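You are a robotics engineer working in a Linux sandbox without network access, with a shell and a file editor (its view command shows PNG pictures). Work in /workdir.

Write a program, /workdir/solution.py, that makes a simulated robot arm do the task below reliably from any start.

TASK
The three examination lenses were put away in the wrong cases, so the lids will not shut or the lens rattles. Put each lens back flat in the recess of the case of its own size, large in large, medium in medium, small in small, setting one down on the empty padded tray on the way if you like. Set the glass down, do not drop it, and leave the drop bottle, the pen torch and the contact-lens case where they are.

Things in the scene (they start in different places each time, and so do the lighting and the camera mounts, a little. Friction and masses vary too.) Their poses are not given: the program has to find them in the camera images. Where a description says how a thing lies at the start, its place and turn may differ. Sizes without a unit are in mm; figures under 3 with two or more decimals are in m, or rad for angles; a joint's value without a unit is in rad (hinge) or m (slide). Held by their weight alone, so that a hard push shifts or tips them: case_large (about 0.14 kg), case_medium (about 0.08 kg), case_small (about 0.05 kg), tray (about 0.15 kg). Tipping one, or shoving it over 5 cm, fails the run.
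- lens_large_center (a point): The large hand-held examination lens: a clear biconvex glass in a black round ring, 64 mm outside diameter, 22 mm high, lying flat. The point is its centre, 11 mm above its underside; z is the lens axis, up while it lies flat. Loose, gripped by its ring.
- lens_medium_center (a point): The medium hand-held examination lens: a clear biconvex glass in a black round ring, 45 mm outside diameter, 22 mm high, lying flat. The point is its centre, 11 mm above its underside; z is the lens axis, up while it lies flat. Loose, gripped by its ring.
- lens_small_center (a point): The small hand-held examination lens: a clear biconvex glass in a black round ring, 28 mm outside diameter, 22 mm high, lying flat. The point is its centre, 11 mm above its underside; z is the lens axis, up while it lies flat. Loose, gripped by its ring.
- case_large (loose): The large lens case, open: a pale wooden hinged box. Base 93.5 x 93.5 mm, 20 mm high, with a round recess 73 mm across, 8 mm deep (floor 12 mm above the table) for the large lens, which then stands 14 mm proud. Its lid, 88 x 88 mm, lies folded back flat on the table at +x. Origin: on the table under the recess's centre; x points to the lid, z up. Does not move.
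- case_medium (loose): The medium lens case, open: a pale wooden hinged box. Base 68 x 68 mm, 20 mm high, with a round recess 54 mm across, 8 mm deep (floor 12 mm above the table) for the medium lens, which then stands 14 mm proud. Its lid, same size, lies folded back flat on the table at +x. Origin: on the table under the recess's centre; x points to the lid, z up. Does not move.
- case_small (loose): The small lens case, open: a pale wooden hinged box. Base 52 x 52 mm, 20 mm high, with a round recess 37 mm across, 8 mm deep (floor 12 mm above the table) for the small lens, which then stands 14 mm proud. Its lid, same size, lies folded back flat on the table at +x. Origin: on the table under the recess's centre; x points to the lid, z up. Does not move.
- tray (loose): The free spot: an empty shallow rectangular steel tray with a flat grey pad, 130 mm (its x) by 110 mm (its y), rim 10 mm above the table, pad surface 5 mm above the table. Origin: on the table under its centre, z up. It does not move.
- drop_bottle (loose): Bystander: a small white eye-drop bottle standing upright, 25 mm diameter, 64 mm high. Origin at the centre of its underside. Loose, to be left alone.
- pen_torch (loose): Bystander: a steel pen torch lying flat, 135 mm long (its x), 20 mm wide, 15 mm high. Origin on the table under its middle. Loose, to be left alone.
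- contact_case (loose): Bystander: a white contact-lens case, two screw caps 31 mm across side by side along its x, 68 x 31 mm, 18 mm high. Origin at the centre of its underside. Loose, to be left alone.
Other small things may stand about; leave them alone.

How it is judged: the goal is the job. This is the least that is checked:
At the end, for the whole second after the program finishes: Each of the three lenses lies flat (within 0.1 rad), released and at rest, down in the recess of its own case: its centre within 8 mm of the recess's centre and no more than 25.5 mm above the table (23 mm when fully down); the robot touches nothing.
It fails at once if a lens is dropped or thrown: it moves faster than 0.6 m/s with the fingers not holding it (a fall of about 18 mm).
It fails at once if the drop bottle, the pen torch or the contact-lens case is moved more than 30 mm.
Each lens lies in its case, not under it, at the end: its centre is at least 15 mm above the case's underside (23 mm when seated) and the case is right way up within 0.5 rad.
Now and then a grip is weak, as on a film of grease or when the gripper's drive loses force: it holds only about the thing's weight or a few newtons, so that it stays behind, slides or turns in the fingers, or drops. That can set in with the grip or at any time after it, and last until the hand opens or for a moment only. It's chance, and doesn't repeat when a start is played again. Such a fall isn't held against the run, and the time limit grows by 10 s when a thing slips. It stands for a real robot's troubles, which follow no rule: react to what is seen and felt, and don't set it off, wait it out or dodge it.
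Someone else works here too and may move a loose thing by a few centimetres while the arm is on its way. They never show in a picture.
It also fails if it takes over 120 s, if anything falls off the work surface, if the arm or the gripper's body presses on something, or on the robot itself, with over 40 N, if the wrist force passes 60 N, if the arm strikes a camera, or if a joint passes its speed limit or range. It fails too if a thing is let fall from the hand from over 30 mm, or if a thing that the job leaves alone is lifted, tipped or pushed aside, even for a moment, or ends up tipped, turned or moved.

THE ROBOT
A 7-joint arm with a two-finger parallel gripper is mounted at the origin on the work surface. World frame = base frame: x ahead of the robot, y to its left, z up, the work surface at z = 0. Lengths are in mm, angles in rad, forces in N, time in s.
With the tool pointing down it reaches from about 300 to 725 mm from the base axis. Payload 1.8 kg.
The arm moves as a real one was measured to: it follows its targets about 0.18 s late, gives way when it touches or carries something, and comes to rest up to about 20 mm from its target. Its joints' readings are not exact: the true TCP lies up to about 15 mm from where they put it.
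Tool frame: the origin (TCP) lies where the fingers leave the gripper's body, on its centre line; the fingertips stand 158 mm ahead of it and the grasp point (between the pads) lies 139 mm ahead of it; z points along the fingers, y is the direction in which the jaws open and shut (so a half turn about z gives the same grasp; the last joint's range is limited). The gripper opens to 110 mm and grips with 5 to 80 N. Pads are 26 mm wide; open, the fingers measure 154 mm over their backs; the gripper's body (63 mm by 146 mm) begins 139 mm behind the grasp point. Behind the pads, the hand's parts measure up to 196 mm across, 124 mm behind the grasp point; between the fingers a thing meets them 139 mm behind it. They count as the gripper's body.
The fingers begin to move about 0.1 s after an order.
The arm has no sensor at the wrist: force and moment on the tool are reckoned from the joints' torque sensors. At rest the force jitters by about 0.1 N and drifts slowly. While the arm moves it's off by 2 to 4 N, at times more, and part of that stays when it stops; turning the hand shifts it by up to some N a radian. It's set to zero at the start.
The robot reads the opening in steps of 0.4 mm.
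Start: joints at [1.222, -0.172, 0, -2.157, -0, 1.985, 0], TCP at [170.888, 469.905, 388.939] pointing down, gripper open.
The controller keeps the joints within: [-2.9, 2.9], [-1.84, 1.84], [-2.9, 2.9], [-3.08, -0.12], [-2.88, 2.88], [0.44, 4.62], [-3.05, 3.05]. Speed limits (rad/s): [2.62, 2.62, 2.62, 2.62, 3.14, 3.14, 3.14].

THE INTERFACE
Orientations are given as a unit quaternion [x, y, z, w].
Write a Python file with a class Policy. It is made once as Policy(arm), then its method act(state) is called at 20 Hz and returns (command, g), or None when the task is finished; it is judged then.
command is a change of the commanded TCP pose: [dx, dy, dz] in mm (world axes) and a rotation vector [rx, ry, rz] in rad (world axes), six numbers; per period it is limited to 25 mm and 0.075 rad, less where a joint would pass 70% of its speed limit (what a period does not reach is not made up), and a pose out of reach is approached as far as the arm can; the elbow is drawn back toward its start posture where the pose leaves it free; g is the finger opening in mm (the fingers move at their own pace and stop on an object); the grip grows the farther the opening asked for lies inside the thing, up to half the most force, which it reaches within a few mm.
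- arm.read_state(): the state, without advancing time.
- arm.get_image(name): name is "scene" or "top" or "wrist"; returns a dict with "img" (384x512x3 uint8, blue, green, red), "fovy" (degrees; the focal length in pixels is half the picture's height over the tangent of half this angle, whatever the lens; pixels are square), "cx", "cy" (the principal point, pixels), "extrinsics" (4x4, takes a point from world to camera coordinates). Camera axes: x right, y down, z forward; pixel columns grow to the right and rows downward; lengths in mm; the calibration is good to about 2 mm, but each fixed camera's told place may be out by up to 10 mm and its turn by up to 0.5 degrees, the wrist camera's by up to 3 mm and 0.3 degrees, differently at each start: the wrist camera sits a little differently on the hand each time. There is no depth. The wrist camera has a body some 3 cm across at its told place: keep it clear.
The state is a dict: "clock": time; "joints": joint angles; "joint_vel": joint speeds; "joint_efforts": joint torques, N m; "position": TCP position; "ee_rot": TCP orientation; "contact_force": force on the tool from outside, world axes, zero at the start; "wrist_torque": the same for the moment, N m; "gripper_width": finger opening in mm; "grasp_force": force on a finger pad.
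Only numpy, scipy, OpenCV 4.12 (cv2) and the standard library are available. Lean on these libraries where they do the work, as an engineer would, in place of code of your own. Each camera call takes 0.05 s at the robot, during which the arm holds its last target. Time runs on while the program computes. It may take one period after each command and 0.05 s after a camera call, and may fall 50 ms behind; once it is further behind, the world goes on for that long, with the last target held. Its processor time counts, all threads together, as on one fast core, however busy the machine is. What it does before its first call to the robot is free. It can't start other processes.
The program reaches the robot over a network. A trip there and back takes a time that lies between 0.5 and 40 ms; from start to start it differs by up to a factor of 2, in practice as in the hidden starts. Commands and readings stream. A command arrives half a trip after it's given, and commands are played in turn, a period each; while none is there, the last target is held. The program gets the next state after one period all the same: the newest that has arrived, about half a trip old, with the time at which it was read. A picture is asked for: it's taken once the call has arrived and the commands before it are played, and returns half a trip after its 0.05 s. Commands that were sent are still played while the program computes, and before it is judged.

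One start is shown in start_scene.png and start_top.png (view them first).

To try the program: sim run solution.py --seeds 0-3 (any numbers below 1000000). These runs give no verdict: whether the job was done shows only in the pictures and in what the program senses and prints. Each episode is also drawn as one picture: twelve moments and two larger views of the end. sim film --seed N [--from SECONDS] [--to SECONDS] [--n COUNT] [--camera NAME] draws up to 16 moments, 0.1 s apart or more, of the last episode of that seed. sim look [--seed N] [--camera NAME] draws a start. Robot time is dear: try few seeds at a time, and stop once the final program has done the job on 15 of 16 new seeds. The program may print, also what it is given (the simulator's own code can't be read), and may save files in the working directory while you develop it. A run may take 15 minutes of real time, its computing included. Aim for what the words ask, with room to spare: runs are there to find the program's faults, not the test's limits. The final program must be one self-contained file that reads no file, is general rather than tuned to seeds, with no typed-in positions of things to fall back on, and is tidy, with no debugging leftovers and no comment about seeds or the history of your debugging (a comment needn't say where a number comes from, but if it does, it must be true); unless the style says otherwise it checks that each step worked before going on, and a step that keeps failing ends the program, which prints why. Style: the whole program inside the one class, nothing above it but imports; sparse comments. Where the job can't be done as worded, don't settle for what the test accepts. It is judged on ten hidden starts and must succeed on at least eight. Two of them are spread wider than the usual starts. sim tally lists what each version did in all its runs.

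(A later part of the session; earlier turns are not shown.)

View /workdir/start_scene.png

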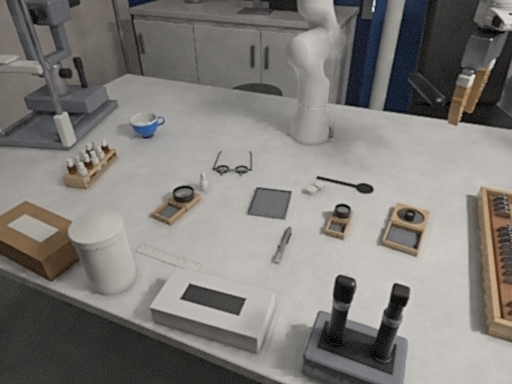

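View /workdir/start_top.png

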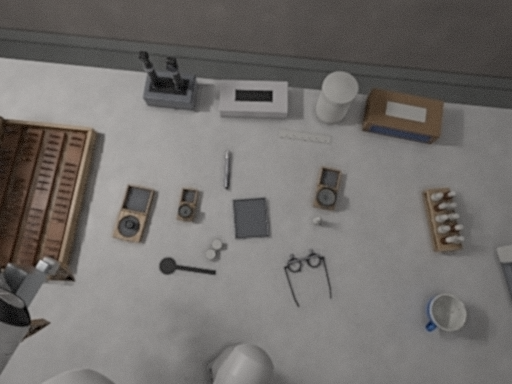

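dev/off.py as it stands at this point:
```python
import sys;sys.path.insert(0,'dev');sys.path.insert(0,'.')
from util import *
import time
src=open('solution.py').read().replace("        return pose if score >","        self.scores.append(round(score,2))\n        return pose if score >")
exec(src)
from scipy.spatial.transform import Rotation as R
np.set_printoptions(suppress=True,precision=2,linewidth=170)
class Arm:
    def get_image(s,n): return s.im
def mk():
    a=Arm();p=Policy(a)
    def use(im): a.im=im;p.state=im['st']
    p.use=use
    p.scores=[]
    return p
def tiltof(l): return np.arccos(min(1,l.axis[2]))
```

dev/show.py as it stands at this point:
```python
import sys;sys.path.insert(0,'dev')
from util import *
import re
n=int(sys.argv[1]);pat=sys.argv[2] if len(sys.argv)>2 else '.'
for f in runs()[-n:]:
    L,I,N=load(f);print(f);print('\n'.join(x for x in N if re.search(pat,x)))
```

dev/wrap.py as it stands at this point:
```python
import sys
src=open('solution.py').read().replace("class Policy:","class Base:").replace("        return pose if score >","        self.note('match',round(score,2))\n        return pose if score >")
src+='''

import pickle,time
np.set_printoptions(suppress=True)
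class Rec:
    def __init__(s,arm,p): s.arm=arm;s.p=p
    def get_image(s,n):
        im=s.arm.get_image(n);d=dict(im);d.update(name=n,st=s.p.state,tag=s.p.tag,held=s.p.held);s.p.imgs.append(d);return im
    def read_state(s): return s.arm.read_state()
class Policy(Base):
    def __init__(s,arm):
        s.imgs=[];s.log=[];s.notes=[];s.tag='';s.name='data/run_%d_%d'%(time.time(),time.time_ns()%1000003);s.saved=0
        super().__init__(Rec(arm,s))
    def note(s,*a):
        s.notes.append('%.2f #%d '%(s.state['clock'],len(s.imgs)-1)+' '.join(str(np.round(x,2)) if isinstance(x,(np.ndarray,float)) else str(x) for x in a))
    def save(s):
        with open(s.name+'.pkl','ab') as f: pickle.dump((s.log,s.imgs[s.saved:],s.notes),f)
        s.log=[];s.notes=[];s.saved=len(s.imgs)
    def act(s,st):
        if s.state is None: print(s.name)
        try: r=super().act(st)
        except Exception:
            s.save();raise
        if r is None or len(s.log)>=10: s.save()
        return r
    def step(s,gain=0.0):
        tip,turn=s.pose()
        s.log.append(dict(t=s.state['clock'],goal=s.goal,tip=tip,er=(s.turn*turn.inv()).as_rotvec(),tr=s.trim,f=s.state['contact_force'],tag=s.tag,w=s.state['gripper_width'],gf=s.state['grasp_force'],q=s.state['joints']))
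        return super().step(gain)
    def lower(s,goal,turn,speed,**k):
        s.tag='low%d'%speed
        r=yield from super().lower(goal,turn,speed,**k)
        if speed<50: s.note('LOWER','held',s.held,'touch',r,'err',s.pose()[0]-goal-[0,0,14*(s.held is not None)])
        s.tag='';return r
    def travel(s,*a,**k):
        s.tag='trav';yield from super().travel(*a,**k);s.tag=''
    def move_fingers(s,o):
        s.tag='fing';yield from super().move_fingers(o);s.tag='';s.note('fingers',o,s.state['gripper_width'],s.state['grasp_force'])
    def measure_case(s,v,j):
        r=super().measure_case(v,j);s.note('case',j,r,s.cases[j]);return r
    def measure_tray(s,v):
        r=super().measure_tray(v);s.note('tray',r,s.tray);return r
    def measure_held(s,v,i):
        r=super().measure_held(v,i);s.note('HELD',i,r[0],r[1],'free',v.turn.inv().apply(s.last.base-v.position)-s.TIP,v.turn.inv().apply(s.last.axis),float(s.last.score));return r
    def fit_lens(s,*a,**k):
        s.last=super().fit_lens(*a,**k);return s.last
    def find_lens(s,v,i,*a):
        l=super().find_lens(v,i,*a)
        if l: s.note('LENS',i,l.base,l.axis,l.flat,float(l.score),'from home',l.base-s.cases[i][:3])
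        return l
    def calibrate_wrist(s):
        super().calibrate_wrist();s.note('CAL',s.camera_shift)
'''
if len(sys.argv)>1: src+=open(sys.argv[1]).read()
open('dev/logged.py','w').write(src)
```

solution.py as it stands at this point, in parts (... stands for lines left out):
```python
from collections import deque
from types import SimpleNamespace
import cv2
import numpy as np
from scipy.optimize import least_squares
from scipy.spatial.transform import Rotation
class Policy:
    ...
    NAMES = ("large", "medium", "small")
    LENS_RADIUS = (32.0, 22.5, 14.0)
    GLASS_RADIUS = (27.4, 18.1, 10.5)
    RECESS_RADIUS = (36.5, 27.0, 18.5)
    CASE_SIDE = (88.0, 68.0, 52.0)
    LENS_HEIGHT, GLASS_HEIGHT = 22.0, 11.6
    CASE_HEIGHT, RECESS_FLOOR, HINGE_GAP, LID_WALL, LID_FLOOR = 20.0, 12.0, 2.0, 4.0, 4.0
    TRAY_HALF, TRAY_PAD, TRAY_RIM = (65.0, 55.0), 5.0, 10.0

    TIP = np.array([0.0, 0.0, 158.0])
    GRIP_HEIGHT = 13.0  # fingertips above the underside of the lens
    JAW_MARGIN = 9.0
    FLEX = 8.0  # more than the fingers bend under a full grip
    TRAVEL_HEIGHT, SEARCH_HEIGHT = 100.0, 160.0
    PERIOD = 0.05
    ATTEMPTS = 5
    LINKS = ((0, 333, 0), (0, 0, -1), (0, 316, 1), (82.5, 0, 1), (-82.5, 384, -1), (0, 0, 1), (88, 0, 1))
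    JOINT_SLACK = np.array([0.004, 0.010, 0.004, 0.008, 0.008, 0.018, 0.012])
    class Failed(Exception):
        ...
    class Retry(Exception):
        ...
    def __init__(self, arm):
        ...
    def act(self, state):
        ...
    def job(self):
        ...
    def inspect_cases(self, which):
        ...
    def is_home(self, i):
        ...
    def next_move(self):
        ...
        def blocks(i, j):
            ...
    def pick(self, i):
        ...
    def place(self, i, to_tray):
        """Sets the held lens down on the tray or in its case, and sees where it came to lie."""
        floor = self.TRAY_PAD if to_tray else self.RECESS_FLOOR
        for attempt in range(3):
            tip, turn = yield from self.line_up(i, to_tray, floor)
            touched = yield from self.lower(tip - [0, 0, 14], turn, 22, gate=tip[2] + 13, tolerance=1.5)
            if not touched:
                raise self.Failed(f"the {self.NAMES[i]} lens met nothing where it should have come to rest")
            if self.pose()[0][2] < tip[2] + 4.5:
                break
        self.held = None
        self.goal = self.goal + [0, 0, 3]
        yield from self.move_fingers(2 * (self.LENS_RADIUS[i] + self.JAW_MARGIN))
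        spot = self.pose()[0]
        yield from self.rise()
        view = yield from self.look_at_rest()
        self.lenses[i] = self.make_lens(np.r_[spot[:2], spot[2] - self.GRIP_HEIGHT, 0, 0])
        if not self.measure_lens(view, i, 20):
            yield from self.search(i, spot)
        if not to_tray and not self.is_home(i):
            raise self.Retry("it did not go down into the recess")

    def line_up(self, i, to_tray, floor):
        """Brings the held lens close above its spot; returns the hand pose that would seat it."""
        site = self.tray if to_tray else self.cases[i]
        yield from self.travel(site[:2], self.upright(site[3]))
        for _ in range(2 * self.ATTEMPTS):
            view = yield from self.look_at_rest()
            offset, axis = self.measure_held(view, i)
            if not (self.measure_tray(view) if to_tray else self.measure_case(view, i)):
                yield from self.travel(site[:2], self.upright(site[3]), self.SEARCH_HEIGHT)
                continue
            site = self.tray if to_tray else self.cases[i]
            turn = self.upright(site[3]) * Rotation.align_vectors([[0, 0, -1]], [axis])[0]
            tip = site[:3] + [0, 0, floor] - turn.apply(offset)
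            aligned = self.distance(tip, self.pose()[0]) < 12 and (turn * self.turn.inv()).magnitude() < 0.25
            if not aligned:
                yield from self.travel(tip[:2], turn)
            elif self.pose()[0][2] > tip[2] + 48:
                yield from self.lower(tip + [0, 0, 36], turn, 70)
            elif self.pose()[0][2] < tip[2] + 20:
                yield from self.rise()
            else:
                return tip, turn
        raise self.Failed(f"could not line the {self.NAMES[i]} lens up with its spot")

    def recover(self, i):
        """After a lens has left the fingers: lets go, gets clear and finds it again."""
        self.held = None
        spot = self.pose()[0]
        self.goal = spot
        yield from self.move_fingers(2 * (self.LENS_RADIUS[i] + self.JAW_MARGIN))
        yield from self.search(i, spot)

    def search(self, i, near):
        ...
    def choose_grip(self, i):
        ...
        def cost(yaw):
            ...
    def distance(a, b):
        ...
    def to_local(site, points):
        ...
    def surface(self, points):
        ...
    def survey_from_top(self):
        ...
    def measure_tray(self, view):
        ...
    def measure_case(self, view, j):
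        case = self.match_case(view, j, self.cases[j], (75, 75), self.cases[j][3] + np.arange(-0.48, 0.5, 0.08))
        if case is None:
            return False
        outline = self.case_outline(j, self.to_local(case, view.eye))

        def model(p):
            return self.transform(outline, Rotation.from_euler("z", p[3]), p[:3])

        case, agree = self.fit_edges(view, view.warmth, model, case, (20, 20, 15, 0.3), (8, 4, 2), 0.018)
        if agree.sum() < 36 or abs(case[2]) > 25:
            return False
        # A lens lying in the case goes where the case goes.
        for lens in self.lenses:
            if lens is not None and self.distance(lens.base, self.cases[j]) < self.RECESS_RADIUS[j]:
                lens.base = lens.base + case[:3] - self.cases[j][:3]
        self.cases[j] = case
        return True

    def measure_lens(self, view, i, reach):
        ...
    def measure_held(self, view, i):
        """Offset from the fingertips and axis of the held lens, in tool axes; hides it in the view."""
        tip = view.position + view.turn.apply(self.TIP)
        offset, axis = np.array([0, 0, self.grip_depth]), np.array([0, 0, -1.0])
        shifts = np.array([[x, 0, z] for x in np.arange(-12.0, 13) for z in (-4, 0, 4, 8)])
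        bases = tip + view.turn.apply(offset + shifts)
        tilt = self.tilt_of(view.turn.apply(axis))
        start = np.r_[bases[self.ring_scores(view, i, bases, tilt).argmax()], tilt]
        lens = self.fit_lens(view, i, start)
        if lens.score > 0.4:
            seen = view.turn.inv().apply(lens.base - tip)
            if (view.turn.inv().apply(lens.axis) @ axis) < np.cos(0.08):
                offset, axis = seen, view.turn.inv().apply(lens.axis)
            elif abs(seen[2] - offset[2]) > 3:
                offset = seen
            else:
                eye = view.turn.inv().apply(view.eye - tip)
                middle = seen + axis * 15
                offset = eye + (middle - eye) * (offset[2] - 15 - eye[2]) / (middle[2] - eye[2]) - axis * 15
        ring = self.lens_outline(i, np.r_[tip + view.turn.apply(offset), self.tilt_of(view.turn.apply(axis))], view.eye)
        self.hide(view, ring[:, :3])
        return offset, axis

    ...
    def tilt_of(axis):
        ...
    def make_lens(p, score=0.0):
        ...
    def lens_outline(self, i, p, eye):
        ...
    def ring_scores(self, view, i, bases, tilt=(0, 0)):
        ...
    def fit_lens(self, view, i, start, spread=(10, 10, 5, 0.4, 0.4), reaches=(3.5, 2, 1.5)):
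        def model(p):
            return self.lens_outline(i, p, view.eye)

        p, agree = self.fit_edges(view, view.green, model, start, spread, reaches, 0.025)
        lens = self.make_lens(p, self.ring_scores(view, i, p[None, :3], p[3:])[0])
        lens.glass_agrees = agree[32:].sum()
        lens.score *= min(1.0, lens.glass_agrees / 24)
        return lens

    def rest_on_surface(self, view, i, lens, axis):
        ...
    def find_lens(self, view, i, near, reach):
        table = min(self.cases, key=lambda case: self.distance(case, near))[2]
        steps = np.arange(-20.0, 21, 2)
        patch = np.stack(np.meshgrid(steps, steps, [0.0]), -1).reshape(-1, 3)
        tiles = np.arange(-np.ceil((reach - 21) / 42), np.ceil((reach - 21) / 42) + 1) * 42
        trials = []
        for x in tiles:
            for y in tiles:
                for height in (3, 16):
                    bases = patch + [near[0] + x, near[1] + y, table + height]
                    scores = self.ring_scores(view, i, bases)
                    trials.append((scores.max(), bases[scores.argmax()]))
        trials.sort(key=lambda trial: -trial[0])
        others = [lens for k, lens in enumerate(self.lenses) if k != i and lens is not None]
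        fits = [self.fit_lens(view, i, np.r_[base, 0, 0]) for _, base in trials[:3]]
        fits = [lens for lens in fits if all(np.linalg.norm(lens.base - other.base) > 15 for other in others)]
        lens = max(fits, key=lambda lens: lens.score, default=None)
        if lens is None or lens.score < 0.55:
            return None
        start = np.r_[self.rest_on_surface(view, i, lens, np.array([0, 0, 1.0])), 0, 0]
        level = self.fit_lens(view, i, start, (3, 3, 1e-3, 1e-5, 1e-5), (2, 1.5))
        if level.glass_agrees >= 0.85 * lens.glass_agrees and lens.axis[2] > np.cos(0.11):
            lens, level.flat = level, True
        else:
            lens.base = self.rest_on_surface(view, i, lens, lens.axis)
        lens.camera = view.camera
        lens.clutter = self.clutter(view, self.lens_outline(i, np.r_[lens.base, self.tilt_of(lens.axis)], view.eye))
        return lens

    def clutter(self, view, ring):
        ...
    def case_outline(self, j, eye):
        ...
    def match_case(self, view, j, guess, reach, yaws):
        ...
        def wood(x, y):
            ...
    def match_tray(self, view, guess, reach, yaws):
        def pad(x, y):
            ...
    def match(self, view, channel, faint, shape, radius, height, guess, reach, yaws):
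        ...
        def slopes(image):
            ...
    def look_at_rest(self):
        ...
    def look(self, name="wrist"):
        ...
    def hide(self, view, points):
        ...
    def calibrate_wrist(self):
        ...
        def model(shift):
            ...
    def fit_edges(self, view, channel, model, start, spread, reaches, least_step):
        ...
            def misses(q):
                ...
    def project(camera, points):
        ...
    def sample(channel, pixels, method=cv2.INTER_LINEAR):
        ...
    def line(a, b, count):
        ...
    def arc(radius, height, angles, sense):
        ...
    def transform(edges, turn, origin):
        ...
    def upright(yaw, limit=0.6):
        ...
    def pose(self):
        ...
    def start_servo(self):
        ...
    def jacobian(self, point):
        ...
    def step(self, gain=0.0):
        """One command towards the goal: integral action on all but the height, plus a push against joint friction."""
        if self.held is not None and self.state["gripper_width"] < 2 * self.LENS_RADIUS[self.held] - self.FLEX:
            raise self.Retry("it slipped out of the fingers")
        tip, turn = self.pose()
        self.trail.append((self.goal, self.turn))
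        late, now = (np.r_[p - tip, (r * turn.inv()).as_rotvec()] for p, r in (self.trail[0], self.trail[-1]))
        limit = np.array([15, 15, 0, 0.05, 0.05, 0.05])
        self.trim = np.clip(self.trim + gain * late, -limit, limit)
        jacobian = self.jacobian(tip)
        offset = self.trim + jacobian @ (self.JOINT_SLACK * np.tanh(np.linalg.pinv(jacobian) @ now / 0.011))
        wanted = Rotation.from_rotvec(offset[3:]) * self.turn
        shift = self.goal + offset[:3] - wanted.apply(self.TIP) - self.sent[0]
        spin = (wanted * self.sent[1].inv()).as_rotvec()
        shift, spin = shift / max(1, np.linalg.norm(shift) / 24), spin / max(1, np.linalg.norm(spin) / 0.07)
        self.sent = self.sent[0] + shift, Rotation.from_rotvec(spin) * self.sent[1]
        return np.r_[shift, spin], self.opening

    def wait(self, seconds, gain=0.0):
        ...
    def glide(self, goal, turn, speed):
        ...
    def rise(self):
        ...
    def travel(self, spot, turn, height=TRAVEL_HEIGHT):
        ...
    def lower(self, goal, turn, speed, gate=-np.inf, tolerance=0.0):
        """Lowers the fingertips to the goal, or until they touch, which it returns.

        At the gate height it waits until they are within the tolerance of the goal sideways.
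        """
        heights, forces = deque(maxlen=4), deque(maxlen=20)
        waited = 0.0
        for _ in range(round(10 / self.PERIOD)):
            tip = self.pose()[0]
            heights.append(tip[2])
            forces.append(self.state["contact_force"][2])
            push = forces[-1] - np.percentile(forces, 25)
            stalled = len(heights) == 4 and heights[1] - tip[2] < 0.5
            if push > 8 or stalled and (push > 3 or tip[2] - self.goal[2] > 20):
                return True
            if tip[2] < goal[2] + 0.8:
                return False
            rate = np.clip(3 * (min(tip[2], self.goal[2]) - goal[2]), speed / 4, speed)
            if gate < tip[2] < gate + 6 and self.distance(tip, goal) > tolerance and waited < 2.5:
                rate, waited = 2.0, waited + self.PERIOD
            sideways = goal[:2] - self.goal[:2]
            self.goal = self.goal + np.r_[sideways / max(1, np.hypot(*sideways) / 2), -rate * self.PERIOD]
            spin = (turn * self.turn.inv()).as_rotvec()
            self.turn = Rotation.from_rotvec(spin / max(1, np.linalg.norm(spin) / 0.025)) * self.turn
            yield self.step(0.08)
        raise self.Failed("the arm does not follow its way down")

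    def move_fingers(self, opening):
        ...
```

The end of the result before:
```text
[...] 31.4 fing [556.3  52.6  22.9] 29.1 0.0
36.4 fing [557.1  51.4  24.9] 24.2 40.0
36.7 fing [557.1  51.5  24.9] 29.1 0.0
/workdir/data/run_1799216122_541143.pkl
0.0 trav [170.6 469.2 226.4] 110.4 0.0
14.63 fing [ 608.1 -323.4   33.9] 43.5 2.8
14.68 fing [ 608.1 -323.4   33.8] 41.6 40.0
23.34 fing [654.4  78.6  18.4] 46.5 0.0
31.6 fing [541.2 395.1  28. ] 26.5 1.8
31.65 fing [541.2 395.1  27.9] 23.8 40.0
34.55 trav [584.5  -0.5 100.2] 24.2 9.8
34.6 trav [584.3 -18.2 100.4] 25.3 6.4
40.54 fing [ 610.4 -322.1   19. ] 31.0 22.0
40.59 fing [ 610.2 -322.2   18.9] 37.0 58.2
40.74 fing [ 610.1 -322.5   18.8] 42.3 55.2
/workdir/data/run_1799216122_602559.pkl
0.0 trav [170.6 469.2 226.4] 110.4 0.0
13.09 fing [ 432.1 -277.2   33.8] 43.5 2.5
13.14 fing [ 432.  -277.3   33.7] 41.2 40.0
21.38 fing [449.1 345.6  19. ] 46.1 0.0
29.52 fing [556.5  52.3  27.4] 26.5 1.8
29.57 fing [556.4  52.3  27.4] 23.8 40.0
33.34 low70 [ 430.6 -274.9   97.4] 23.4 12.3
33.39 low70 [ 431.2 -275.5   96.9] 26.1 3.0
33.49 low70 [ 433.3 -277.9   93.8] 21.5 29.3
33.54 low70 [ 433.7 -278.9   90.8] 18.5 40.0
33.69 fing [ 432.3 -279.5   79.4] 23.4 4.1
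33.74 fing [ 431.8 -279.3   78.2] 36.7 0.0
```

```bash
cd /workdir; cat > dev/edit.py <<'E'
s=open('/workdir/solution.py').read()
def rep(a,b):
    global s
    assert s.count(a)>=1,a
    s=s.replace(a,b)
def between(a,b,new):
    global s
    i=s.index(a);j=s.index(b,i);s=s[:i]+new+s[j:]
def done(): open('/workdir/solution.py','w').write(s)
E
cat > dev/ed4.py <<'E'
from edit import *
rep('''        if self.held is not None and self.state["gripper_width"] < 2 * self.LENS_RADIUS[self.held] - self.FLEX:
''','''        empty = self.state["grasp_force"] < 0.3 and self.state["gripper_width"] < self.opening + 4
        if self.held is not None and empty:
''')
between("        floor = self.TRAY_PAD if to_tray","        spot = self.pose()[0]\n        yield from self.rise()",'''        for _ in range(3):
            tip, turn = yield from self.line_up(i, to_tray)
            # A weak grip lets the lens slide up, so the touch may not be felt: the fingertips stop short anyway.
            top = self.tray[2] + self.TRAY_PAD if to_tray else self.cases[i][2] + self.CASE_HEIGHT
            lowest = top + 2 + self.PAD_HALF * abs(turn.as_matrix()[2, 0])
            end = np.r_[tip[:2], max(tip[2] - 10, lowest)]
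            yield from self.lower(end, turn, 22, gate=tip[2] + 13, tolerance=1.5)
            if self.pose()[0][2] < max(tip[2], lowest) + 4.5:
                break
        self.held = None
        self.goal = np.r_[self.goal[:2], max(self.goal[2], self.pose()[0][2])]
        if self.pose()[0][2] < lowest + 1:
            yield from self.move_fingers(2 * self.LENS_RADIUS[i] + 2)
            yield from self.glide(self.goal + [0, 0, 8], self.turn, 25)
        yield from self.move_fingers(2 * (self.LENS_RADIUS[i] + self.JAW_MARGIN))
''')
rep("def line_up(self, i, to_tray, floor):","def line_up(self, i, to_tray):")
rep('''        site = self.tray if to_tray else self.cases[i]
        yield from self.travel(site[:2], self.upright(site[3]))
''','''        site, floor = (self.tray, self.TRAY_PAD) if to_tray else (self.cases[i], self.RECESS_FLOOR)
        yield from self.travel(site[:2], self.upright(site[3]))
''')
rep("    GRIP_HEIGHT =","    PAD_HALF = 13.0\n    GRIP_HEIGHT =")
between("        heights, forces = deque","            if tip[2] < goal[2] + 0.8",'''        forces = deque(maxlen=30)
        waited, reached, pressed = 0.0, self.pose()[0][2], -8.0
        for _ in range(round(10 / self.PERIOD)):
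            tip = self.pose()[0]
            if tip[2] < reached - 0.4:
                reached, pressed = tip[2], min(pressed, 0)
            forces.append(self.state["contact_force"][2])
            push = forces[-1] - np.median(forces)
            if push > 8 or pressed > (1.5 if push > 3 else 12):
                return True
''')
rep("            sideways = goal[:2]","            pressed += rate * self.PERIOD\n            sideways = goal[:2]")
between("        shifts = np.array([[x, 0, z]","        if lens.score > 0.4:",'''        shifts = np.array([[x, 0, z] for x in np.arange(-12.0, 13, 1.5) for z in (-4, 0, 4, 8)])
        fits = []
        for swing in (0, -0.3, 0.3, -0.6, 0.6):
            swung = view.turn * Rotation.from_euler("y", swing)
            bases, tilt = tip + swung.apply(offset + shifts), self.tilt_of(swung.apply(axis))
            fits.append(self.fit_lens(view, i, np.r_[bases[self.ring_scores(view, i, bases, tilt).argmax()], tilt]))
            if fits[0].agreement > 0.7:
                break
        lens = max(fits, key=lambda fit: fit.agreement)
''')
rep("        if lens.score > 0.4:","        if lens.agreement > 0.5:")
rep('''        lens.score *= min(1.0, lens.glass_agrees / 24)
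''','''        seen = self.sample(view.visible, self.project(view.camera, model(p)[:, :3])).sum()
        lens.agreement = agree.sum() / max(seen, 36)
        lens.score *= min(1.0, lens.glass_agrees / 24)
''')
rep("abs(case[2]) > 25","abs(case[2]) > 20")
done()
E
python3 dev/ed4.py
sed -i "s/float(s.last.score));return r/float(s.last.agreement));return r/; s/l.flat,float(l.score),/l.flat,float(l.score),float(l.agreement),/; s/s.pose()\[0\]-goal-\[0,0,14\*(s.held is not None)\])/s.pose()[0]-np.r_[goal[:2],k['gate']-(15 if s.held is None else 13)])/; s/if speed<50: s.note/if speed>50 and r: s.note('LOWER early touch')\n        if speed<50: s.note/" dev/wrap.py
cat > dev/t4.py <<'E'
from off import *
for f,ks,hs in [(runs()[1],[(20,2),(25,2),(29,2),(34,2),(11,1),(12,2)],[(8,1),(14,2),(15,2)]),(runs()[2],[(15,2),(17,2),(18,2),(20,2),(26,2)],[(13,2)]),(runs()[0],[(21,2),(22,2)],[(19,2),(20,2)])]:
  L,I,N=load(f);p=mk();p.use(I[0]);p.calibrate_wrist();p.use(I[2]);p.survey_from_top()
  for k in range(3): p.use(I[3+k]);p.measure_case(p.look(),int(np.argsort([-c[1] for c in p.cases])[k]))
  for k,i in ks:
    p.use(I[k]);v=p.look();t=time.time();l=p.find_lens(v,i,v.position,170)
    if l:print(k,l.base,l.axis,l.flat,round(l.score,2),l.glass_agrees,round(l.agreement,2),round(time.time()-t,2))
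  fl=p.fit_lens
  def fit(*a,**k):
    l=fl(*a,**k);print('   ',round(l.agreement,2),l.axis,end='');return l
  p.fit_lens=fit
  for k,i in hs:
    p.use(I[k]);v=p.look();p.grip_depth=11.5;print('held',p.measure_held(v,i))
E
python3 dev/t4.py
```

```text
20 [ 531.39 -644.87    3.97] [0. 0. 1.] True 0.55 23 0.52 0.66
25 [ 590.53 -625.38    5.4 ] [-0.12  0.03  0.99] False 0.86 25 0.59 0.63
29 [ 589.71 -621.14    5.3 ] [-0.11 -0.04  0.99] False 0.93 26 0.64 0.6
34 [ 593.73 -621.08    5.16] [-0.1   0.01  0.99] False 0.9 28 0.61 0.55
11 [656.06  76.44   7.16] [-0. -0.  1.] True 0.93 30 0.83 0.57
12 [542.06 394.8   16.74] [-0. -0.  1.] True 0.91 28 0.86 0.57
    0.91 [0.02 0.02 1.  ]held (array([ 0.64,  0.18, 11.5 ]), array([ 0.,  0., -1.]))
    0.74 [-0.   -0.01  1.  ]held (array([-0.57,  0.24, 11.5 ]), array([ 0.,  0., -1.]))
    0.77 [-0.  0.  1.]held (array([-0.51,  0.3 , 11.5 ]), array([ 0.,  0., -1.]))
15 [ 319.83 -161.16    4.79] [0. 0. 1.] True 0.57 20 0.5 0.68
17 [ 321.67 -154.52    4.7 ] [ 0.02 -0.02  1.  ] False 0.7 23 0.56 0.65
18 [ 344.5  -211.58    4.95] [-0.    0.01  1.  ] False 0.67 22 0.5 0.74
20 [ 321.93 -158.84    6.07] [-0.07 -0.09  0.99] False 0.61 21 0.56 0.63
26 [ 326.84 -155.15   24.3 ] [0. 0. 1.] True 0.57 18 0.47 0.59
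    0.83 [0.01 0.01 1.  ]held (array([ 0.41,  0.44, 11.5 ]), array([ 0.,  0., -1.]))
21 [ 437.22 -284.21   17.1 ] [-0.  0.  1.] True 0.78 32 0.56 0.68
22 [ 437.12 -284.01   17.1 ] [-0.  0.  1.] True 0.78 32 0.53 0.69
    0.9 [ 0. -0.  1.]held (array([0.89, 0.06, 6.93]), array([ 0.,  0., -1.]))
    0.85 [0. 0. 1.]held (array([1.03, 0.2 , 6.62]), array([ 0.,  0., -1.]))
```

```bash
cd /workdir; cat > dev/ed5.py <<'E'
from edit import *
rep('''        lens = max(fits, key=lambda lens: lens.score, default=None)
''','''        # Ring-like things stand about on the table; in a dark recess only the edge of the glass shows well.
        fits = [lens for lens in fits if lens.agreement > 0.72 or not self.surface(lens.base[None])[1][0]]
        lens = max(fits, key=lambda lens: lens.score, default=None)
''')
done()
E
python3 dev/ed5.py; python3 dev/wrap.py; sim run dev/logged.py --seeds 4-7; python3 dev/show.py 4 'LOWER|HELD|LENS|CAL' | cut -c1-130
```

```text
seed 4: ran (84.68 s, 4.1 s of it while the program computed)
  peaks (forces smoothed over 0.04 s; joint_speed as a share of its limit): {'wrist_N': 5.93, 'joint_speed': 0.39}
  printed:
    data/run_1799216459_899509
    42.7 s, small lens: it did not go down into the recess
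    47.8 s, small lens: the fingers closed to 14.0 mm
    52.5 s, small lens: the fingers closed to 14.0 mm
    59.4 s, small lens: the hand could not be lined up with it
    65.2 s, large lens: the hand could not be lined up with it
    69.7 s, large lens: the hand could not be lined up with it
    74.2 s, large lens: the hand could not be lined up with it
    78.8 s, large lens: the hand could not be lined up with it
    83.4 s, large lens: the hand could not be lined up with it
    Stopped: the large lens failed 5 times, last: the hand could not be lined up with it
seed 5: ran (120.96 s, 3.67 s of it while the program computed)
  peaks (forces smoothed over 0.04 s; joint_speed as a share of its limit): {'wrist_N': 11.77, 'joint_speed': 0.57}
  printed:
    data/run_1799216459_332860
    15.8 s, small lens: it slipped out of the fingers
    25.0 s, small lens: it slipped out of the fingers
    76.3 s, medium lens: it did not go down into the recess
    80.8 s, medium lens: the fingers closed to 31.0 mm
    All three lenses are in their cases after 119.5 s.
seed 6: ran (76.81 s, 1.5 s of it while the program computed)
  peaks (forces smoothed over 0.04 s; joint_speed as a share of its limit): {'wrist_N': 5.68, 'joint_speed': 0.31}
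  printed:
    data/run_1799216459_107821
    All three lenses are in their cases after 75.4 s.
seed 7: ran (105.15 s, 2.28 s of it while the program computed)
  peaks (forces smoothed over 0.04 s; joint_speed as a share of its limit): {'wrist_N': 5.32, 'joint_speed': 0.27}
  printed:
    data/run_1799216459_472014
    75.4 s, small lens: it did not go down into the recess
    80.2 s, small lens: the fingers closed to 14.0 mm
    93.9 s, small lens: it did not go down into the recess
    98.2 s, small lens: the fingers closed to 14.0 mm
    103.2 s, small lens: the fingers closed to 14.0 mm
    Stopped: the small lens failed 5 times, last: the fingers closed to 14.0 mm
seed 4 drawn, picture: /workdir/pics/film_10_4.png
seed 5 drawn, picture: /workdir/pics/film_10_5.png
seed 6 drawn, picture: /workdir/pics/film_10_6.png
seed 7 drawn, picture: /workdir/pics/film_10_7.png
4 run
/workdir/data/run_1799216459_107821.pkl
0.00 #1 CAL [ 1.78  1.09 -3.82]
4.47 #3 LENS 0 [578.4  -13.42  23.82] [-0. -0.  1.] True 0.93 0.8 from home [  4.   140.18  23.82]
7.08 #4 LENS 2 [ 570.13 -150.02   17.25] [-0.  0.  1.] True 0.85 0.77 from home [174.93 179.58  17.25]
9.47 #5 LENS 1 [ 393.34 -335.03   20.51] [0. 0. 1.] True 0.97 0.89 from home [-185.12 -321.67   16.69]
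10.49 #6 LENS 1 [ 392.99 -334.8    19.68] [ 0. -0.  1.] True 0.97 0.91 from home [-185.46 -321.44   15.86]
12.12 #7 LENS 1 [ 393.09 -333.79   18.53] [ 0. -0.  1.] True 0.97 0.84 from home [-185.37 -320.43   14.71]
14.08 #7 LOWER held None touch False err [ 0.06 -0.01  0.49]
19.53 #8 HELD 1 [ 0.6  -0.15 11.33] [ 0.  0. -1.] free [1.71 0.09 8.43] [ 0.02 -0.02 -1.  ] 0.94
20.95 #9 HELD 1 [ 0.58 -0.21 11.33] [ 0.  0. -1.] free [1.67 0.04 8.48] [ 0.02 -0.02 -1.  ] 0.83
22.62 #10 HELD 1 [ 1.8  -0.03  8.21] [ 0.  0. -1.] free [ 1.8  -0.03  8.21] [ 0.02 -0.01 -1.  ] 0.96
24.89 #10 LOWER held 1 touch True err [ 0.78  0.79 -1.1 ]
27.09 #11 LENS 1 [482.72 404.72   8.82] [-0. -0.  1.] True 0.91 0.84 from home [-95.73 418.08   5.  ]
30.41 #12 LENS 2 [ 569.76 -149.64   16.04] [-0. -0.  1.] True 0.85 0.8 from home [174.02 184.12  17.51]
32.10 #13 LENS 2 [ 569.47 -148.74   14.66] [ 0. -0.  1.] True 0.86 0.73 from home [173.74 185.02  16.13]
34.08 #13 LOWER held None touch False err [0.03 0.08 0.69]
37.58 #14 HELD 2 [ 0.51 -0.01 11.36] [ 0.  0. -1.] free [ 0.66  0.02 10.97] [ 0.01 -0.02 -1.  ] 0.87
39.24 #15 HELD 2 [ 0.51  0.   11.36] [ 0.  0. -1.] free [ 0.91  0.09 10.31] [ 0.01 -0.02 -1.  ] 0.88
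41.41 #15 LOWER held 2 touch True err [ 0.07 -0.59  3.36]
43.51 #16 LENS 2 [ 394.51 -335.66   13.44] [0. 0. 1.] True 0.83 0.58 from home [-0.09 -0.45 12.  ]
46.42 #17 LENS 0 [578.75 -13.83  24.15] [-0. -0.  1.] True 0.92 0.84 from home [  0.21 144.52  21.49]
47.74 #18 LENS 0 [578.3  -13.2   23.06] [-0. -0.  1.] True 0.92 0.84 from home [ -0.25 145.16  20.39]
49.86 #18 LOWER held None touch False err [0.45 0.02 0.74]
52.76 #19 HELD 0 [ 0.05 -0.03 11.42] [ 0.  0. -1.] free [-0.82 -0.22 13.69] [ 0.02 -0.   -1.  ] 0.88
54.02 #20 HELD 0 [ 0.06 -0.05 11.42] [ 0.  0. -1.] free [-0.77 -0.23 13.57] [ 0.01 -0.   -1.  ] 0.95
55.99 #20 LOWER held 0 touch True err [-0.07  0.31  1.58]
58.09 #21 LENS 0 [ 579.46 -160.11   16.55] [-0.  0.  1.] True 0.84 0.69 from home [ 0.06 -0.06 12.  ]
61.47 #22 LENS 1 [482.6  404.47   8.06] [-0. -0.  1.] True 0.9 0.73 from home [-95.95 417.57   5.  ]
63.31 #23 LENS 1 [481.76 405.09   8.06] [-0. -0.  1.] True 0.94 0.84 from home [-96.79 418.18   5.  ]
65.19 #23 LOWER held None touch False err [0.04 0.02 0.47]
69.34 #24 HELD 1 [-0.13 -0.22 11.2 ] [ 0.  0. -1.] free [-0.65 -0.33 12.56] [ 0.  0. -1.] 0.86
70.46 #25 HELD 1 [-0.16 -0.24 11.2 ] [ 0.  0. -1.] free [-0.58 -0.34 12.27] [ 0.    0.01 -1.  ] 0.84
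73.33 #25 LOWER held 1 touch True err [ 0.32  0.13 -0.06]
75.43 #26 LENS 1 [579.33 -14.74  15.94] [-0. -0.  1.] True 0.76 0.55 from home [ 1.16 -0.67 12.  ]
/workdir/data/run_1799216459_332860.pkl
0.00 #1 CAL [3.57 0.69 0.63]
3.42 #3 LENS 1 [543.02 442.79  26.17] [-0.  0.  1.] True 0.95 0.86 from home [-15.38 436.39  26.17]
6.89 #4 LENS 0 [566.73  -3.91  23.32] [ 0. -0.  1.] True 0.94 0.83 from home [-42.87 293.69  23.32]
9.43 #5 LENS 2 [ 616.58 -307.88   17.17] [-0.  0.  1.] True 0.93 0.92 from home [  73.28 -751.19   11.  ]
10.88 #6 LENS 2 [ 616.61 -307.8    16.49] [-0.  0.  1.] True 0.91 0.8 from home [  73.31 -751.11   10.32]
12.65 #7 LENS 2 [ 616.8  -306.88   16.07] [-0.  0.  1.] True 0.95 0.84 from home [  73.5  -750.18    9.9 ]
14.58 #7 LOWER held None touch False err [ 0.01 -0.01  0.64]
18.33 #8 LENS 2 [ 617.52 -309.73   18.02] [-0.  0.  1.] True 0.93 0.84 from home [  74.22 -753.04   11.85]
20.09 #9 LENS 2 [ 617.49 -307.85   16.56] [-0.  0.  1.] True 0.93 0.86 from home [  74.18 -751.16   10.39]
21.81 #10 LENS 2 [ 617.61 -306.65   16.02] [-0.  0.  1.] True 0.95 0.88 from home [  74.31 -749.95    9.85]
23.77 #10 LOWER held None touch False err [-0.32 -0.09  0.24]
27.52 #11 LENS 2 [ 617.85 -310.5    17.7 ] [0. 0. 1.] True 0.93 0.83 from home [  74.54 -753.81   11.53]
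29.27 #12 LENS 2 [ 617.88 -308.67   16.24] [-0.  0.  1.] True 0.92 0.84 from home [  74.58 -751.97   10.07]
31.02 #13 LENS 2 [ 618.04 -307.48   16.08] [-0.  0.  1.] True 0.94 0.83 from home [  74.74 -750.79    9.91]
32.92 #13 LOWER held None touch False err [-0.15  0.01  0.72]
36.67 #14 HELD 2 [ 0.45  0.77 11.38] [ 0.  0. -1.] free [ 0.52  0.79 11.19] [ 0.01 -0.04 -1.  ] 0.75
38.39 #15 HELD 2 [ 0.51  0.78 11.38] [ 0.  0. -1.] free [ 1.68  2.7  21.18] [-0.52 -0.23 -0.82] 0.44
40.32 #15 LOWER held 2 touch True err [ 0.73 -0.32 -1.32]
42.42 #16 LENS 2 [432.86 -31.58   8.32] [-0.  0.  1.] True 0.92 0.83 from home [-110.45 -474.89    2.15]
44.18 #17 LENS 0 [566.88  -3.95  23.33] [ 0. -0.  1.] True 0.95 0.83 from home [-48.87 308.42  19.25]
45.83 #18 LENS 0 [566.5   -3.31  22.82] [ 0. -0.  1.] True 0.94 0.86 from home [-49.25 309.07  18.74]
47.77 #18 LOWER held None touch False err [-0.1  -0.33  0.24]
51.27 #19 HELD 0 [ 0.11  0.24 11.15] [ 0.  0. -1.] free [ 0.24  0.27 10.79] [ 0.01 -0.01 -1.  ] 0.85
52.34 #20 HELD 0 [ 0.02  0.26 11.15] [ 0.  0. -1.] free [ 0.    0.26 11.21] [ 0.01 -0.01 -1.  ] 0.82
55.96 #20 LOWER held 0 touch True err [ 0.68 -0.4   0.24]
58.06 #21 LENS 0 [ 616.42 -314.69   16.53] [ 0. -0.  1.] True 0.8 0.56 from home [ 0.89 -1.37 12.  ]
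62.27 #22 LENS 1 [543.33 442.88  25.56] [-0.  0.  1.] True 0.95 0.88 from home [-23.94 445.84  22.74]
63.54 #23 LENS 1 [542.91 443.1   25.49] [-0.  0.  1.] True 0.96 0.91 from home [-24.37 446.07  22.67]
65.62 #23 LOWER held None touch False err [ 0.14 -0.01  0.68]
70.03 #24 HELD 1 [-0.49  0.28 11.77] [ 0.  0. -1.] free [-1.59  0.03 14.76] [-0.  0. -1.] 0.9
71.64 #25 HELD 1 [-0.51  0.5  11.77] [ 0.  0. -1.] free [-1.54  0.27 14.56] [-0.   -0.01 -1.  ] 0.88
74.21 #25 LOWER held 1 touch True err [0.6  0.08 1.93]
76.26 #26 LENS 1 [570.43  -4.9   18.37] [-0.11  0.06  0.99] False 0.9 0.67 from home [ 3.1  -1.09 14.56]
77.33 #27 LENS 1 [574.54  -5.12  39.78] [-0.15  0.06  0.99] False 0.83 0.66 from home [ 6.84 -3.09 35.41]
79.80 #27 LOWER held None touch False err [-0.63  0.01  0.63]
82.25 #28 LENS 1 [568.15  -1.84  16.42] [-0.  0.  1.] True 0.75 0.59 from home [ 0.39 -0.3  12.  ]
83.62 #29 LENS 1 [567.53  -3.11  15.15] [0. 0. 1.] True 0.84 0.73 from home [ 0.39 -0.13 12.  ]
85.83 #29 LOWER held None touch False err [ 0.19 -0.06  0.51]
87.83 #30 HELD 1 [ 0.23  0.36 11.3 ] [ 0.  0. -1.] free [-0.36  0.23 12.89] [ 0.   -0.01 -1.  ] 0.89
89.45 #31 HELD 1 [ 0.31  0.32 11.3 ] [ 0.  0. -1.] free [-0.11  0.23 12.46] [-0.   -0.01 -1.  ] 0.9
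91.82 #31 LOWER held 1 touch True err [ 0.36 -0.22  1.07]
93.92 #32 LENS 1 [568.06  -4.39  15.78] [0. 0. 1.] True 0.78 0.58 from home [ 0.7  -0.55 12.  ]
95.48 #33 LENS 2 [432.99 -31.73   8.78] [-0.  0.  1.] True 0.91 0.78 from home [-110.07 -475.54    3.29]
97.28 #34 LENS 2 [432.89 -30.42   8.78] [-0.  0.  1.] True 0.92 0.81 from home [-110.18 -474.23    3.29]
99.24 #34 LOWER held None touch False err [0.16 0.06 0.38]
103.64 #35 HELD 2 [ 0.84  0.51 11.44] [ 0.  0. -1.] free [-1.56 -1.25 10.36] [-0.54 -0.03 -0.84] 0.39
104.79 #36 HELD 2 [13.01  1.66 15.17] [-0.52 -0.05 -0.85] free [13.01  1.66 15.17] [-0.52 -0.05 -0.85] 0.74
107.26 #37 HELD 2 [ 0.93  0.26 11.44] [ 0.  0. -1.] free [ 3.82  2.62 17.87] [-0.61 -0.1  -0.79] 0.5
109.27 #38 HELD 2 [ 0.83  0.7  11.44] [ 0.  0. -1.] free [ 1.82  0.78 24.22] [-0.58 -0.05 -0.81] 0.56
110.78 #39 HELD 2 [ 0.58  1.41 11.44] [ 0.  0. -1.] free [14.34  1.55 13.5 ] [-0.55 -0.03 -0.83] 0.64
117.67 #39 LOWER held 2 touch True err [1.61 1.5  0.48]
119.52 #40 LENS 2 [546.27 445.7   19.54] [-0.  0.  1.] True 0.88 0.59 from home [ 3.15  2.47 12.  ]
/workdir/data/run_1799216459_472014.pkl
0.00 #1 CAL [ 1.1  -0.85 -1.24]
3.56 #3 LENS 1 [519.94 294.93  25.22] [-0. -0.  1.] True 0.95 0.84 from home [ 63.94 147.73  25.22]
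5.84 #4 LENS 0 [465.82 141.83  22.84] [ 0. -0.  1.] True 0.97 0.88 from home [-114.98  228.23   22.84]
8.72 #5 LENS 2 [587.24 -87.02  16.75] [-0.  0.  1.] True 0.94 0.86 from home [  66.57 -382.85   11.52]
9.88 #6 LENS 2 [587.07 -86.99  16.16] [0. 0. 1.] True 0.94 0.88 from home [  66.4  -382.82   10.94]
11.70 #7 LENS 2 [587.11 -86.09  15.79] [-0. -0.  1.] True 0.94 0.86 from home [  66.44 -381.92   10.57]
13.62 #7 LOWER held None touch False err [ 0.24 -0.09  0.75]
17.37 #8 HELD 2 [ 0.43  0.34 11.23] [ 0.  0. -1.] free [ 0.63  0.39 10.69] [ 0.01 -0.01 -1.  ] 0.92
18.49 #9 HELD 2 [ 0.45  0.31 11.23] [ 0.  0. -1.] free [ 0.63  0.35 10.77] [ 0.01 -0.01 -1.  ] 0.92
19.82 #10 HELD 2 [ 0.43  0.37 11.23] [ 0.  0. -1.] free [ 0.46  0.38 11.16] [ 0.01 -0.01 -1.  ] 0.92
21.79 #10 LOWER held 2 touch True err [ 0.18 -0.08  0.44]
23.94 #11 LENS 2 [ 523.47 -433.67    8.79] [0. 0. 1.] True 0.94 0.94 from home [   2.8  -729.5     3.57]
27.42 #12 LENS 0 [465.69 141.16  22.39] [ 0. -0.  1.] True 0.97 0.88 from home [-121.53  237.82   18.6 ]
29.09 #13 LENS 0 [464.79 142.31  21.24] [ 0. -0.  1.] True 0.96 0.84 from home [-122.44  238.97   17.45]
31.07 #13 LOWER held None touch False err [ 0.22 -0.    0.55]
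34.52 #14 HELD 0 [ 0.4   0.23 11.33] [ 0.  0. -1.] free [ 0.91  0.35 10.  ] [ 0.02 -0.   -1.  ] 0.87
35.71 #15 HELD 0 [ 0.42  0.2  11.33] [ 0.  0. -1.] free [0.95 0.33 9.94] [ 0.01 -0.   -1.  ] 0.81
38.69 #15 LOWER held 0 touch True err [ 0.46  0.78 -0.26]
40.79 #16 LENS 0 [588.6  -97.92  16.11] [ 0. -0.  1.] True 0.81 0.56 from home [ 1.5  -0.18 12.  ]
43.92 #17 LENS 1 [520.21 294.84  25.11] [-0.  0.  1.] True 0.97 0.86 from home [ 54.01 153.53  23.87]
45.14 #18 LENS 1 [519.31 295.42  23.07] [-0. -0.  1.] True 0.97 0.89 from home [ 53.11 154.12  21.83]
47.45 #18 LOWER held None touch False err [0.47 0.31 0.73]
50.30 #19 HELD 1 [-0.32  0.15 11.41] [ 0.  0. -1.] free [-0.53  0.1  11.96] [ 0.  0. -1.] 0.88
51.98 #20 HELD 1 [-0.44  0.29 11.41] [ 0.  0. -1.] free [-0.68  0.23 12.04] [ 0.01 -0.   -1.  ] 0.81
53.97 #20 LOWER held 1 touch True err [ 0.07 -0.28  1.27]
56.12 #21 LENS 1 [467.08 139.45  15.35] [0. 0. 1.] True 0.81 0.58 from home [ 0.61 -0.73 12.  ]
59.69 #22 LENS 2 [ 523.29 -433.51    9.11] [-0.  0.  1.] True 0.93 0.94 from home [   3.58 -729.66    6.04]
61.44 #23 LENS 2 [ 524.12 -432.5     9.11] [0. 0. 1.] True 0.94 0.94 from home [   4.41 -728.65    6.04]
63.39 #23 LOWER held None touch False err [-0.01  0.42  0.68]
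68.69 #24 HELD 2 [ 0.71  0.6  11.19] [ 0.  0. -1.] free [ 0.95  0.65 10.55] [ 0.02 -0.02 -1.  ] 0.84
70.27 #25 HELD 2 [ 0.62  0.79 11.19] [ 0.  0. -1.] free [ 0.95  0.87 10.32] [ 0.03 -0.03 -1.  ] 0.92
72.44 #25 LOWER held 2 touch False err [-0.21 -0.13 -0.72]
75.39 #26 LENS 2 [522.48 294.61  16.17] [-0.06  0.01  1.  ] False 0.88 0.61 from home [ 2.36 -0.96 12.75]
76.47 #27 LENS 2 [527.04 293.    36.02] [-0.07  0.03  1.  ] False 0.88 0.64 from home [ 6.36 -2.81 30.5 ]
79.09 #27 LOWER held None touch False err [-0.08  0.08  0.63]
81.59 #28 LENS 2 [521.62 295.7   17.46] [ 0. -0.  1.] True 0.78 0.56 from home [ 1.05 -0.31 12.  ]
83.22 #29 LENS 2 [521.35 295.46  17.05] [-0. -0.  1.] True 0.84 0.59 from home [ 1.12 -0.24 12.  ]
85.29 #29 LOWER held None touch False err [0.51 0.19 0.49]
87.24 #30 HELD 2 [-0.44  0.66 11.08] [ 0.  0. -1.] free [-1.05  0.52 12.66] [ 0.01 -0.01 -1.  ] 0.83
88.88 #31 HELD 2 [-0.48  0.4  11.08] [ 0.  0. -1.] free [-0.81  0.32 11.94] [ 0.01  0.   -1.  ] 0.89
91.01 #31 LOWER held 2 touch False err [ 0.18 -0.14 -0.29]
93.91 #32 LENS 2 [527.28 291.22  37.86] [-0.03  0.07  1.  ] False 0.88 0.7 from home [ 6.96 -4.19 33.76]
94.69 #33 LENS 2 [527.89 292.21  40.47] [-0.05  0.06  1.  ] False 0.88 0.62 from home [ 6.89 -3.43 34.72]
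97.10 #33 LOWER held None touch False err [-0.42  0.1   0.64]
99.55 #34 LENS 2 [522.58 294.73  17.56] [-0.06  0.03  1.  ] False 0.88 0.58 from home [ 1.95 -1.32 12.82]
101.26 #35 LENS 2 [526.79 293.45  36.98] [-0.08  0.06  0.99] False 0.9 0.64 from home [ 6.38 -3.44 30.75]
102.08 #35 LOWER held None touch False err [-4.82 -0.82  0.3 ]
/workdir/data/run_1799216459_899509.pkl
0.00 #1 CAL [1.99 0.   1.41]
3.56 #3 LENS 2 [541.76 395.13  16.85] [-0. -0.  1.] True 0.95 0.86 from home [-55.04 702.33  16.85]
7.05 #4 LENS 0 [547.14 -60.    23.04] [ 0. -0.  1.] True 0.95 0.84 from home [   0.43 -458.36   18.19]
9.54 #5 LENS 1 [ 608.83 -324.07   23.35] [0. 0. 1.] True 0.95 0.89 from home [  60.15 -263.47   20.3 ]
11.04 #6 LENS 1 [ 608.62 -324.26   23.27] [0. 0. 1.] True 0.93 0.84 from home [  59.95 -263.67   20.23]
12.19 #7 LENS 1 [ 608.96 -323.78   23.62] [0. 0. 1.] True 0.97 0.88 from home [  60.29 -263.19   20.57]
14.29 #7 LOWER held None touch False err [0.13 0.01 0.61]
18.14 #8 HELD 1 [ 0.7   0.38 11.34] [ 0.  0. -1.] free [ 0.57  0.35 11.71] [ 0.02 -0.02 -1.  ] 0.87
19.36 #9 HELD 1 [ 0.69  0.32 11.34] [ 0.  0. -1.] free [ 0.69  0.32 11.36] [ 0.01 -0.01 -1.  ] 0.84
21.08 #10 HELD 1 [ 0.65  0.38 11.34] [ 0.  0. -1.] free [ 0.67  0.39 11.3 ] [ 0.02 -0.02 -1.  ] 0.85
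23.05 #10 LOWER held 1 touch True err [ 0.84 -0.04  0.19]
25.20 #11 LENS 1 [655.78  76.47   8.04] [-0. -0.  1.] True 0.94 0.89 from home [107.1  137.06   5.  ]
27.57 #12 LENS 2 [542.26 394.75  17.61] [-0. -0.  1.] True 0.92 0.88 from home [-67.3  718.    13.99]
29.28 #13 LENS 2 [541.5  395.32  16.74] [-0. -0.  1.] True 0.97 0.91 from home [-68.06 718.58  13.12]
31.24 #13 LOWER held None touch False err [ 0.15 -0.    0.59]
36.49 #14 HELD 2 [-0.3   0.18 11.26] [ 0.  0. -1.] free [-0.56  0.12 11.93] [-0.01 -0.   -1.  ] 0.82
37.61 #15 HELD 2 [-0.63  0.83 11.26] [ 0.  0. -1.] free [-1.3   0.68 13.04] [ 0.01 -0.03 -1.  ] 0.84
40.68 #15 LOWER held 2 touch True err [ 0.79 -0.14  2.65]
42.73 #16 LENS 2 [ 616.65 -325.77   35.63] [-0.1   0.02  1.  ] False 0.82 0.67 from home [ 7.34 -1.45 30.8 ]
43.90 #17 LENS 2 [ 618.67 -326.11   44.42] [-0.12  0.05  0.99] False 0.84 0.67 from home [ 8.86 -3.06 39.06]
46.77 #17 LOWER held None touch False err [-3.21  1.45  0.29]
48.97 #18 LENS 2 [ 617.13 -325.45   40.25] [-0.11  0.06  0.99] False 0.88 0.62 from home [ 7.   -2.75 34.63]
51.44 #18 LOWER held None touch False err [0.05 0.54 0.2 ]
53.84 #19 LENS 2 [ 608.78 -323.04   18.57] [ 0.12 -0.02  0.99] False 0.72 0.66 from home [-1.34 -0.41 13.34]
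55.39 #20 LENS 2 [ 608.11 -324.05   13.54] [ 0. -0.  1.] True 0.76 0.66 from home [ 0.7  -0.33 12.  ]
57.12 #21 LENS 2 [ 609.6  -324.63   16.65] [-0.  0.  1.] True 0.71 0.67 from home [ 0.42 -0.25 12.  ]
57.91 #22 LENS 2 [ 609.69 -324.67   16.77] [-0.  0.  1.] True 0.71 0.64 from home [ 0.5  -0.18 12.  ]
58.73 #23 LENS 2 [ 609.64 -324.69   16.75] [-0.  0.  1.] True 0.7 0.67 from home [ 0.41 -0.19 12.  ]
61.28 #24 LENS 0 [546.73 -60.71  21.66] [ 0. -0.  1.] True 0.95 0.91 from home [  -0.05 -459.3    16.91]
62.06 #25 LENS 0 [546.92 -60.81  22.34] [ 0. -0.  1.] True 0.95 0.89 from home [   0.14 -459.4    17.6 ]
62.85 #26 LENS 0 [546.73 -60.62  21.67] [ 0. -0.  1.] True 0.95 0.86 from home [  -0.05 -459.21   16.92]
63.67 #27 LENS 0 [546.71 -60.64  21.65] [ 0. -0.  1.] True 0.94 0.86 from home [  -0.07 -459.23   16.91]
64.50 #28 LENS 0 [546.73 -60.77  21.79] [ 0. -0.  1.] True 0.95 0.91 from home [  -0.05 -459.36   17.05]
65.83 #29 LENS 0 [546.74 -60.7   21.77] [ 0. -0.  1.] True 0.94 0.94 from home [  -0.04 -459.28   17.02]
66.64 #30 LENS 0 [546.72 -60.64  21.67] [ 0. -0.  1.] True 0.95 0.89 from home [  -0.06 -459.23   16.92]
67.42 #31 LENS 0 [546.88 -60.7   22.02] [ 0. -0.  1.] True 0.95 0.89 from home [   0.1  -459.29   17.28]
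68.23 #32 LENS 0 [546.81 -60.66  21.87] [ 0. -0.  1.] True 0.95 0.92 from home [   0.03 -459.25   17.13]
69.05 #33 LENS 0 [546.81 -60.67  21.87] [ 0. -0.  1.] True 0.95 0.91 from home [   0.03 -459.26   17.13]
70.33 #34 LENS 0 [546.75 -60.6   21.67] [ 0. -0.  1.] True 0.94 0.92 from home [  -0.03 -459.19   16.93]
71.15 #35 LENS 0 [546.84 -60.65  22.02] [ 0. -0.  1.] True 0.94 0.89 from home [   0.05 -459.24   17.28]
71.93 #36 LENS 0 [546.89 -60.67  22.18] [ 0. -0.  1.] True 0.94 0.86 from home [   0.11 -459.26   17.44]
72.75 #37 LENS 0 [546.75 -60.52  21.55] [ 0. -0.  1.] True 0.95 0.92 from home [  -0.03 -459.11   16.81]
73.58 #38 LENS 0 [546.79 -60.68  21.9 ] [ 0. -0.  1.] True 0.94 0.89 from home [   0.01 -459.27   17.15]
74.89 #39 LENS 0 [546.91 -60.65  22.05] [ 0. -0.  1.] True 0.95 0.89 from home [   0.13 -459.23   17.31]
75.70 #40 LENS 0 [546.89 -60.66  21.98] [ 0. -0.  1.] True 0.94 0.91 from home [   0.11 -459.25   17.23]
76.53 #41 LENS 0 [546.8  -60.63  21.81] [ 0. -0.  1.] True 0.95 0.88 from home [   0.02 -459.22   17.06]
77.34 #42 LENS 0 [546.84 -60.66  21.91] [ 0. -0.  1.] True 0.95 0.91 from home [   0.06 -459.25   17.17]
78.16 #43 LENS 0 [546.9  -60.67  22.11] [ 0. -0.  1.] True 0.94 0.89 from home [   0.12 -459.25   17.36]
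79.47 #44 LENS 0 [546.76 -60.67  21.77] [ 0. -0.  1.] True 0.95 0.91 from home [  -0.02 -459.26   17.03]
80.28 #45 LENS 0 [546.68 -60.49  21.47] [ 0. -0.  1.] True 0.95 0.89 from home [  -0.1  -459.08   16.73]
81.08 #46 LENS 0 [546.75 -60.58  21.78] [ 0. -0.  1.] True 0.94 0.86 from home [  -0.03 -459.17   17.04]
81.88 #47 LENS 0 [546.97 -60.72  22.35] [ 0. -0.  1.] True 0.95 0.89 from home [   0.19 -459.31   17.6 ]
82.70 #48 LENS 0 [546.76 -60.52  21.57] [ 0. -0.  1.] True 0.94 0.88 from home [  -0.03 -459.11   16.83]
```

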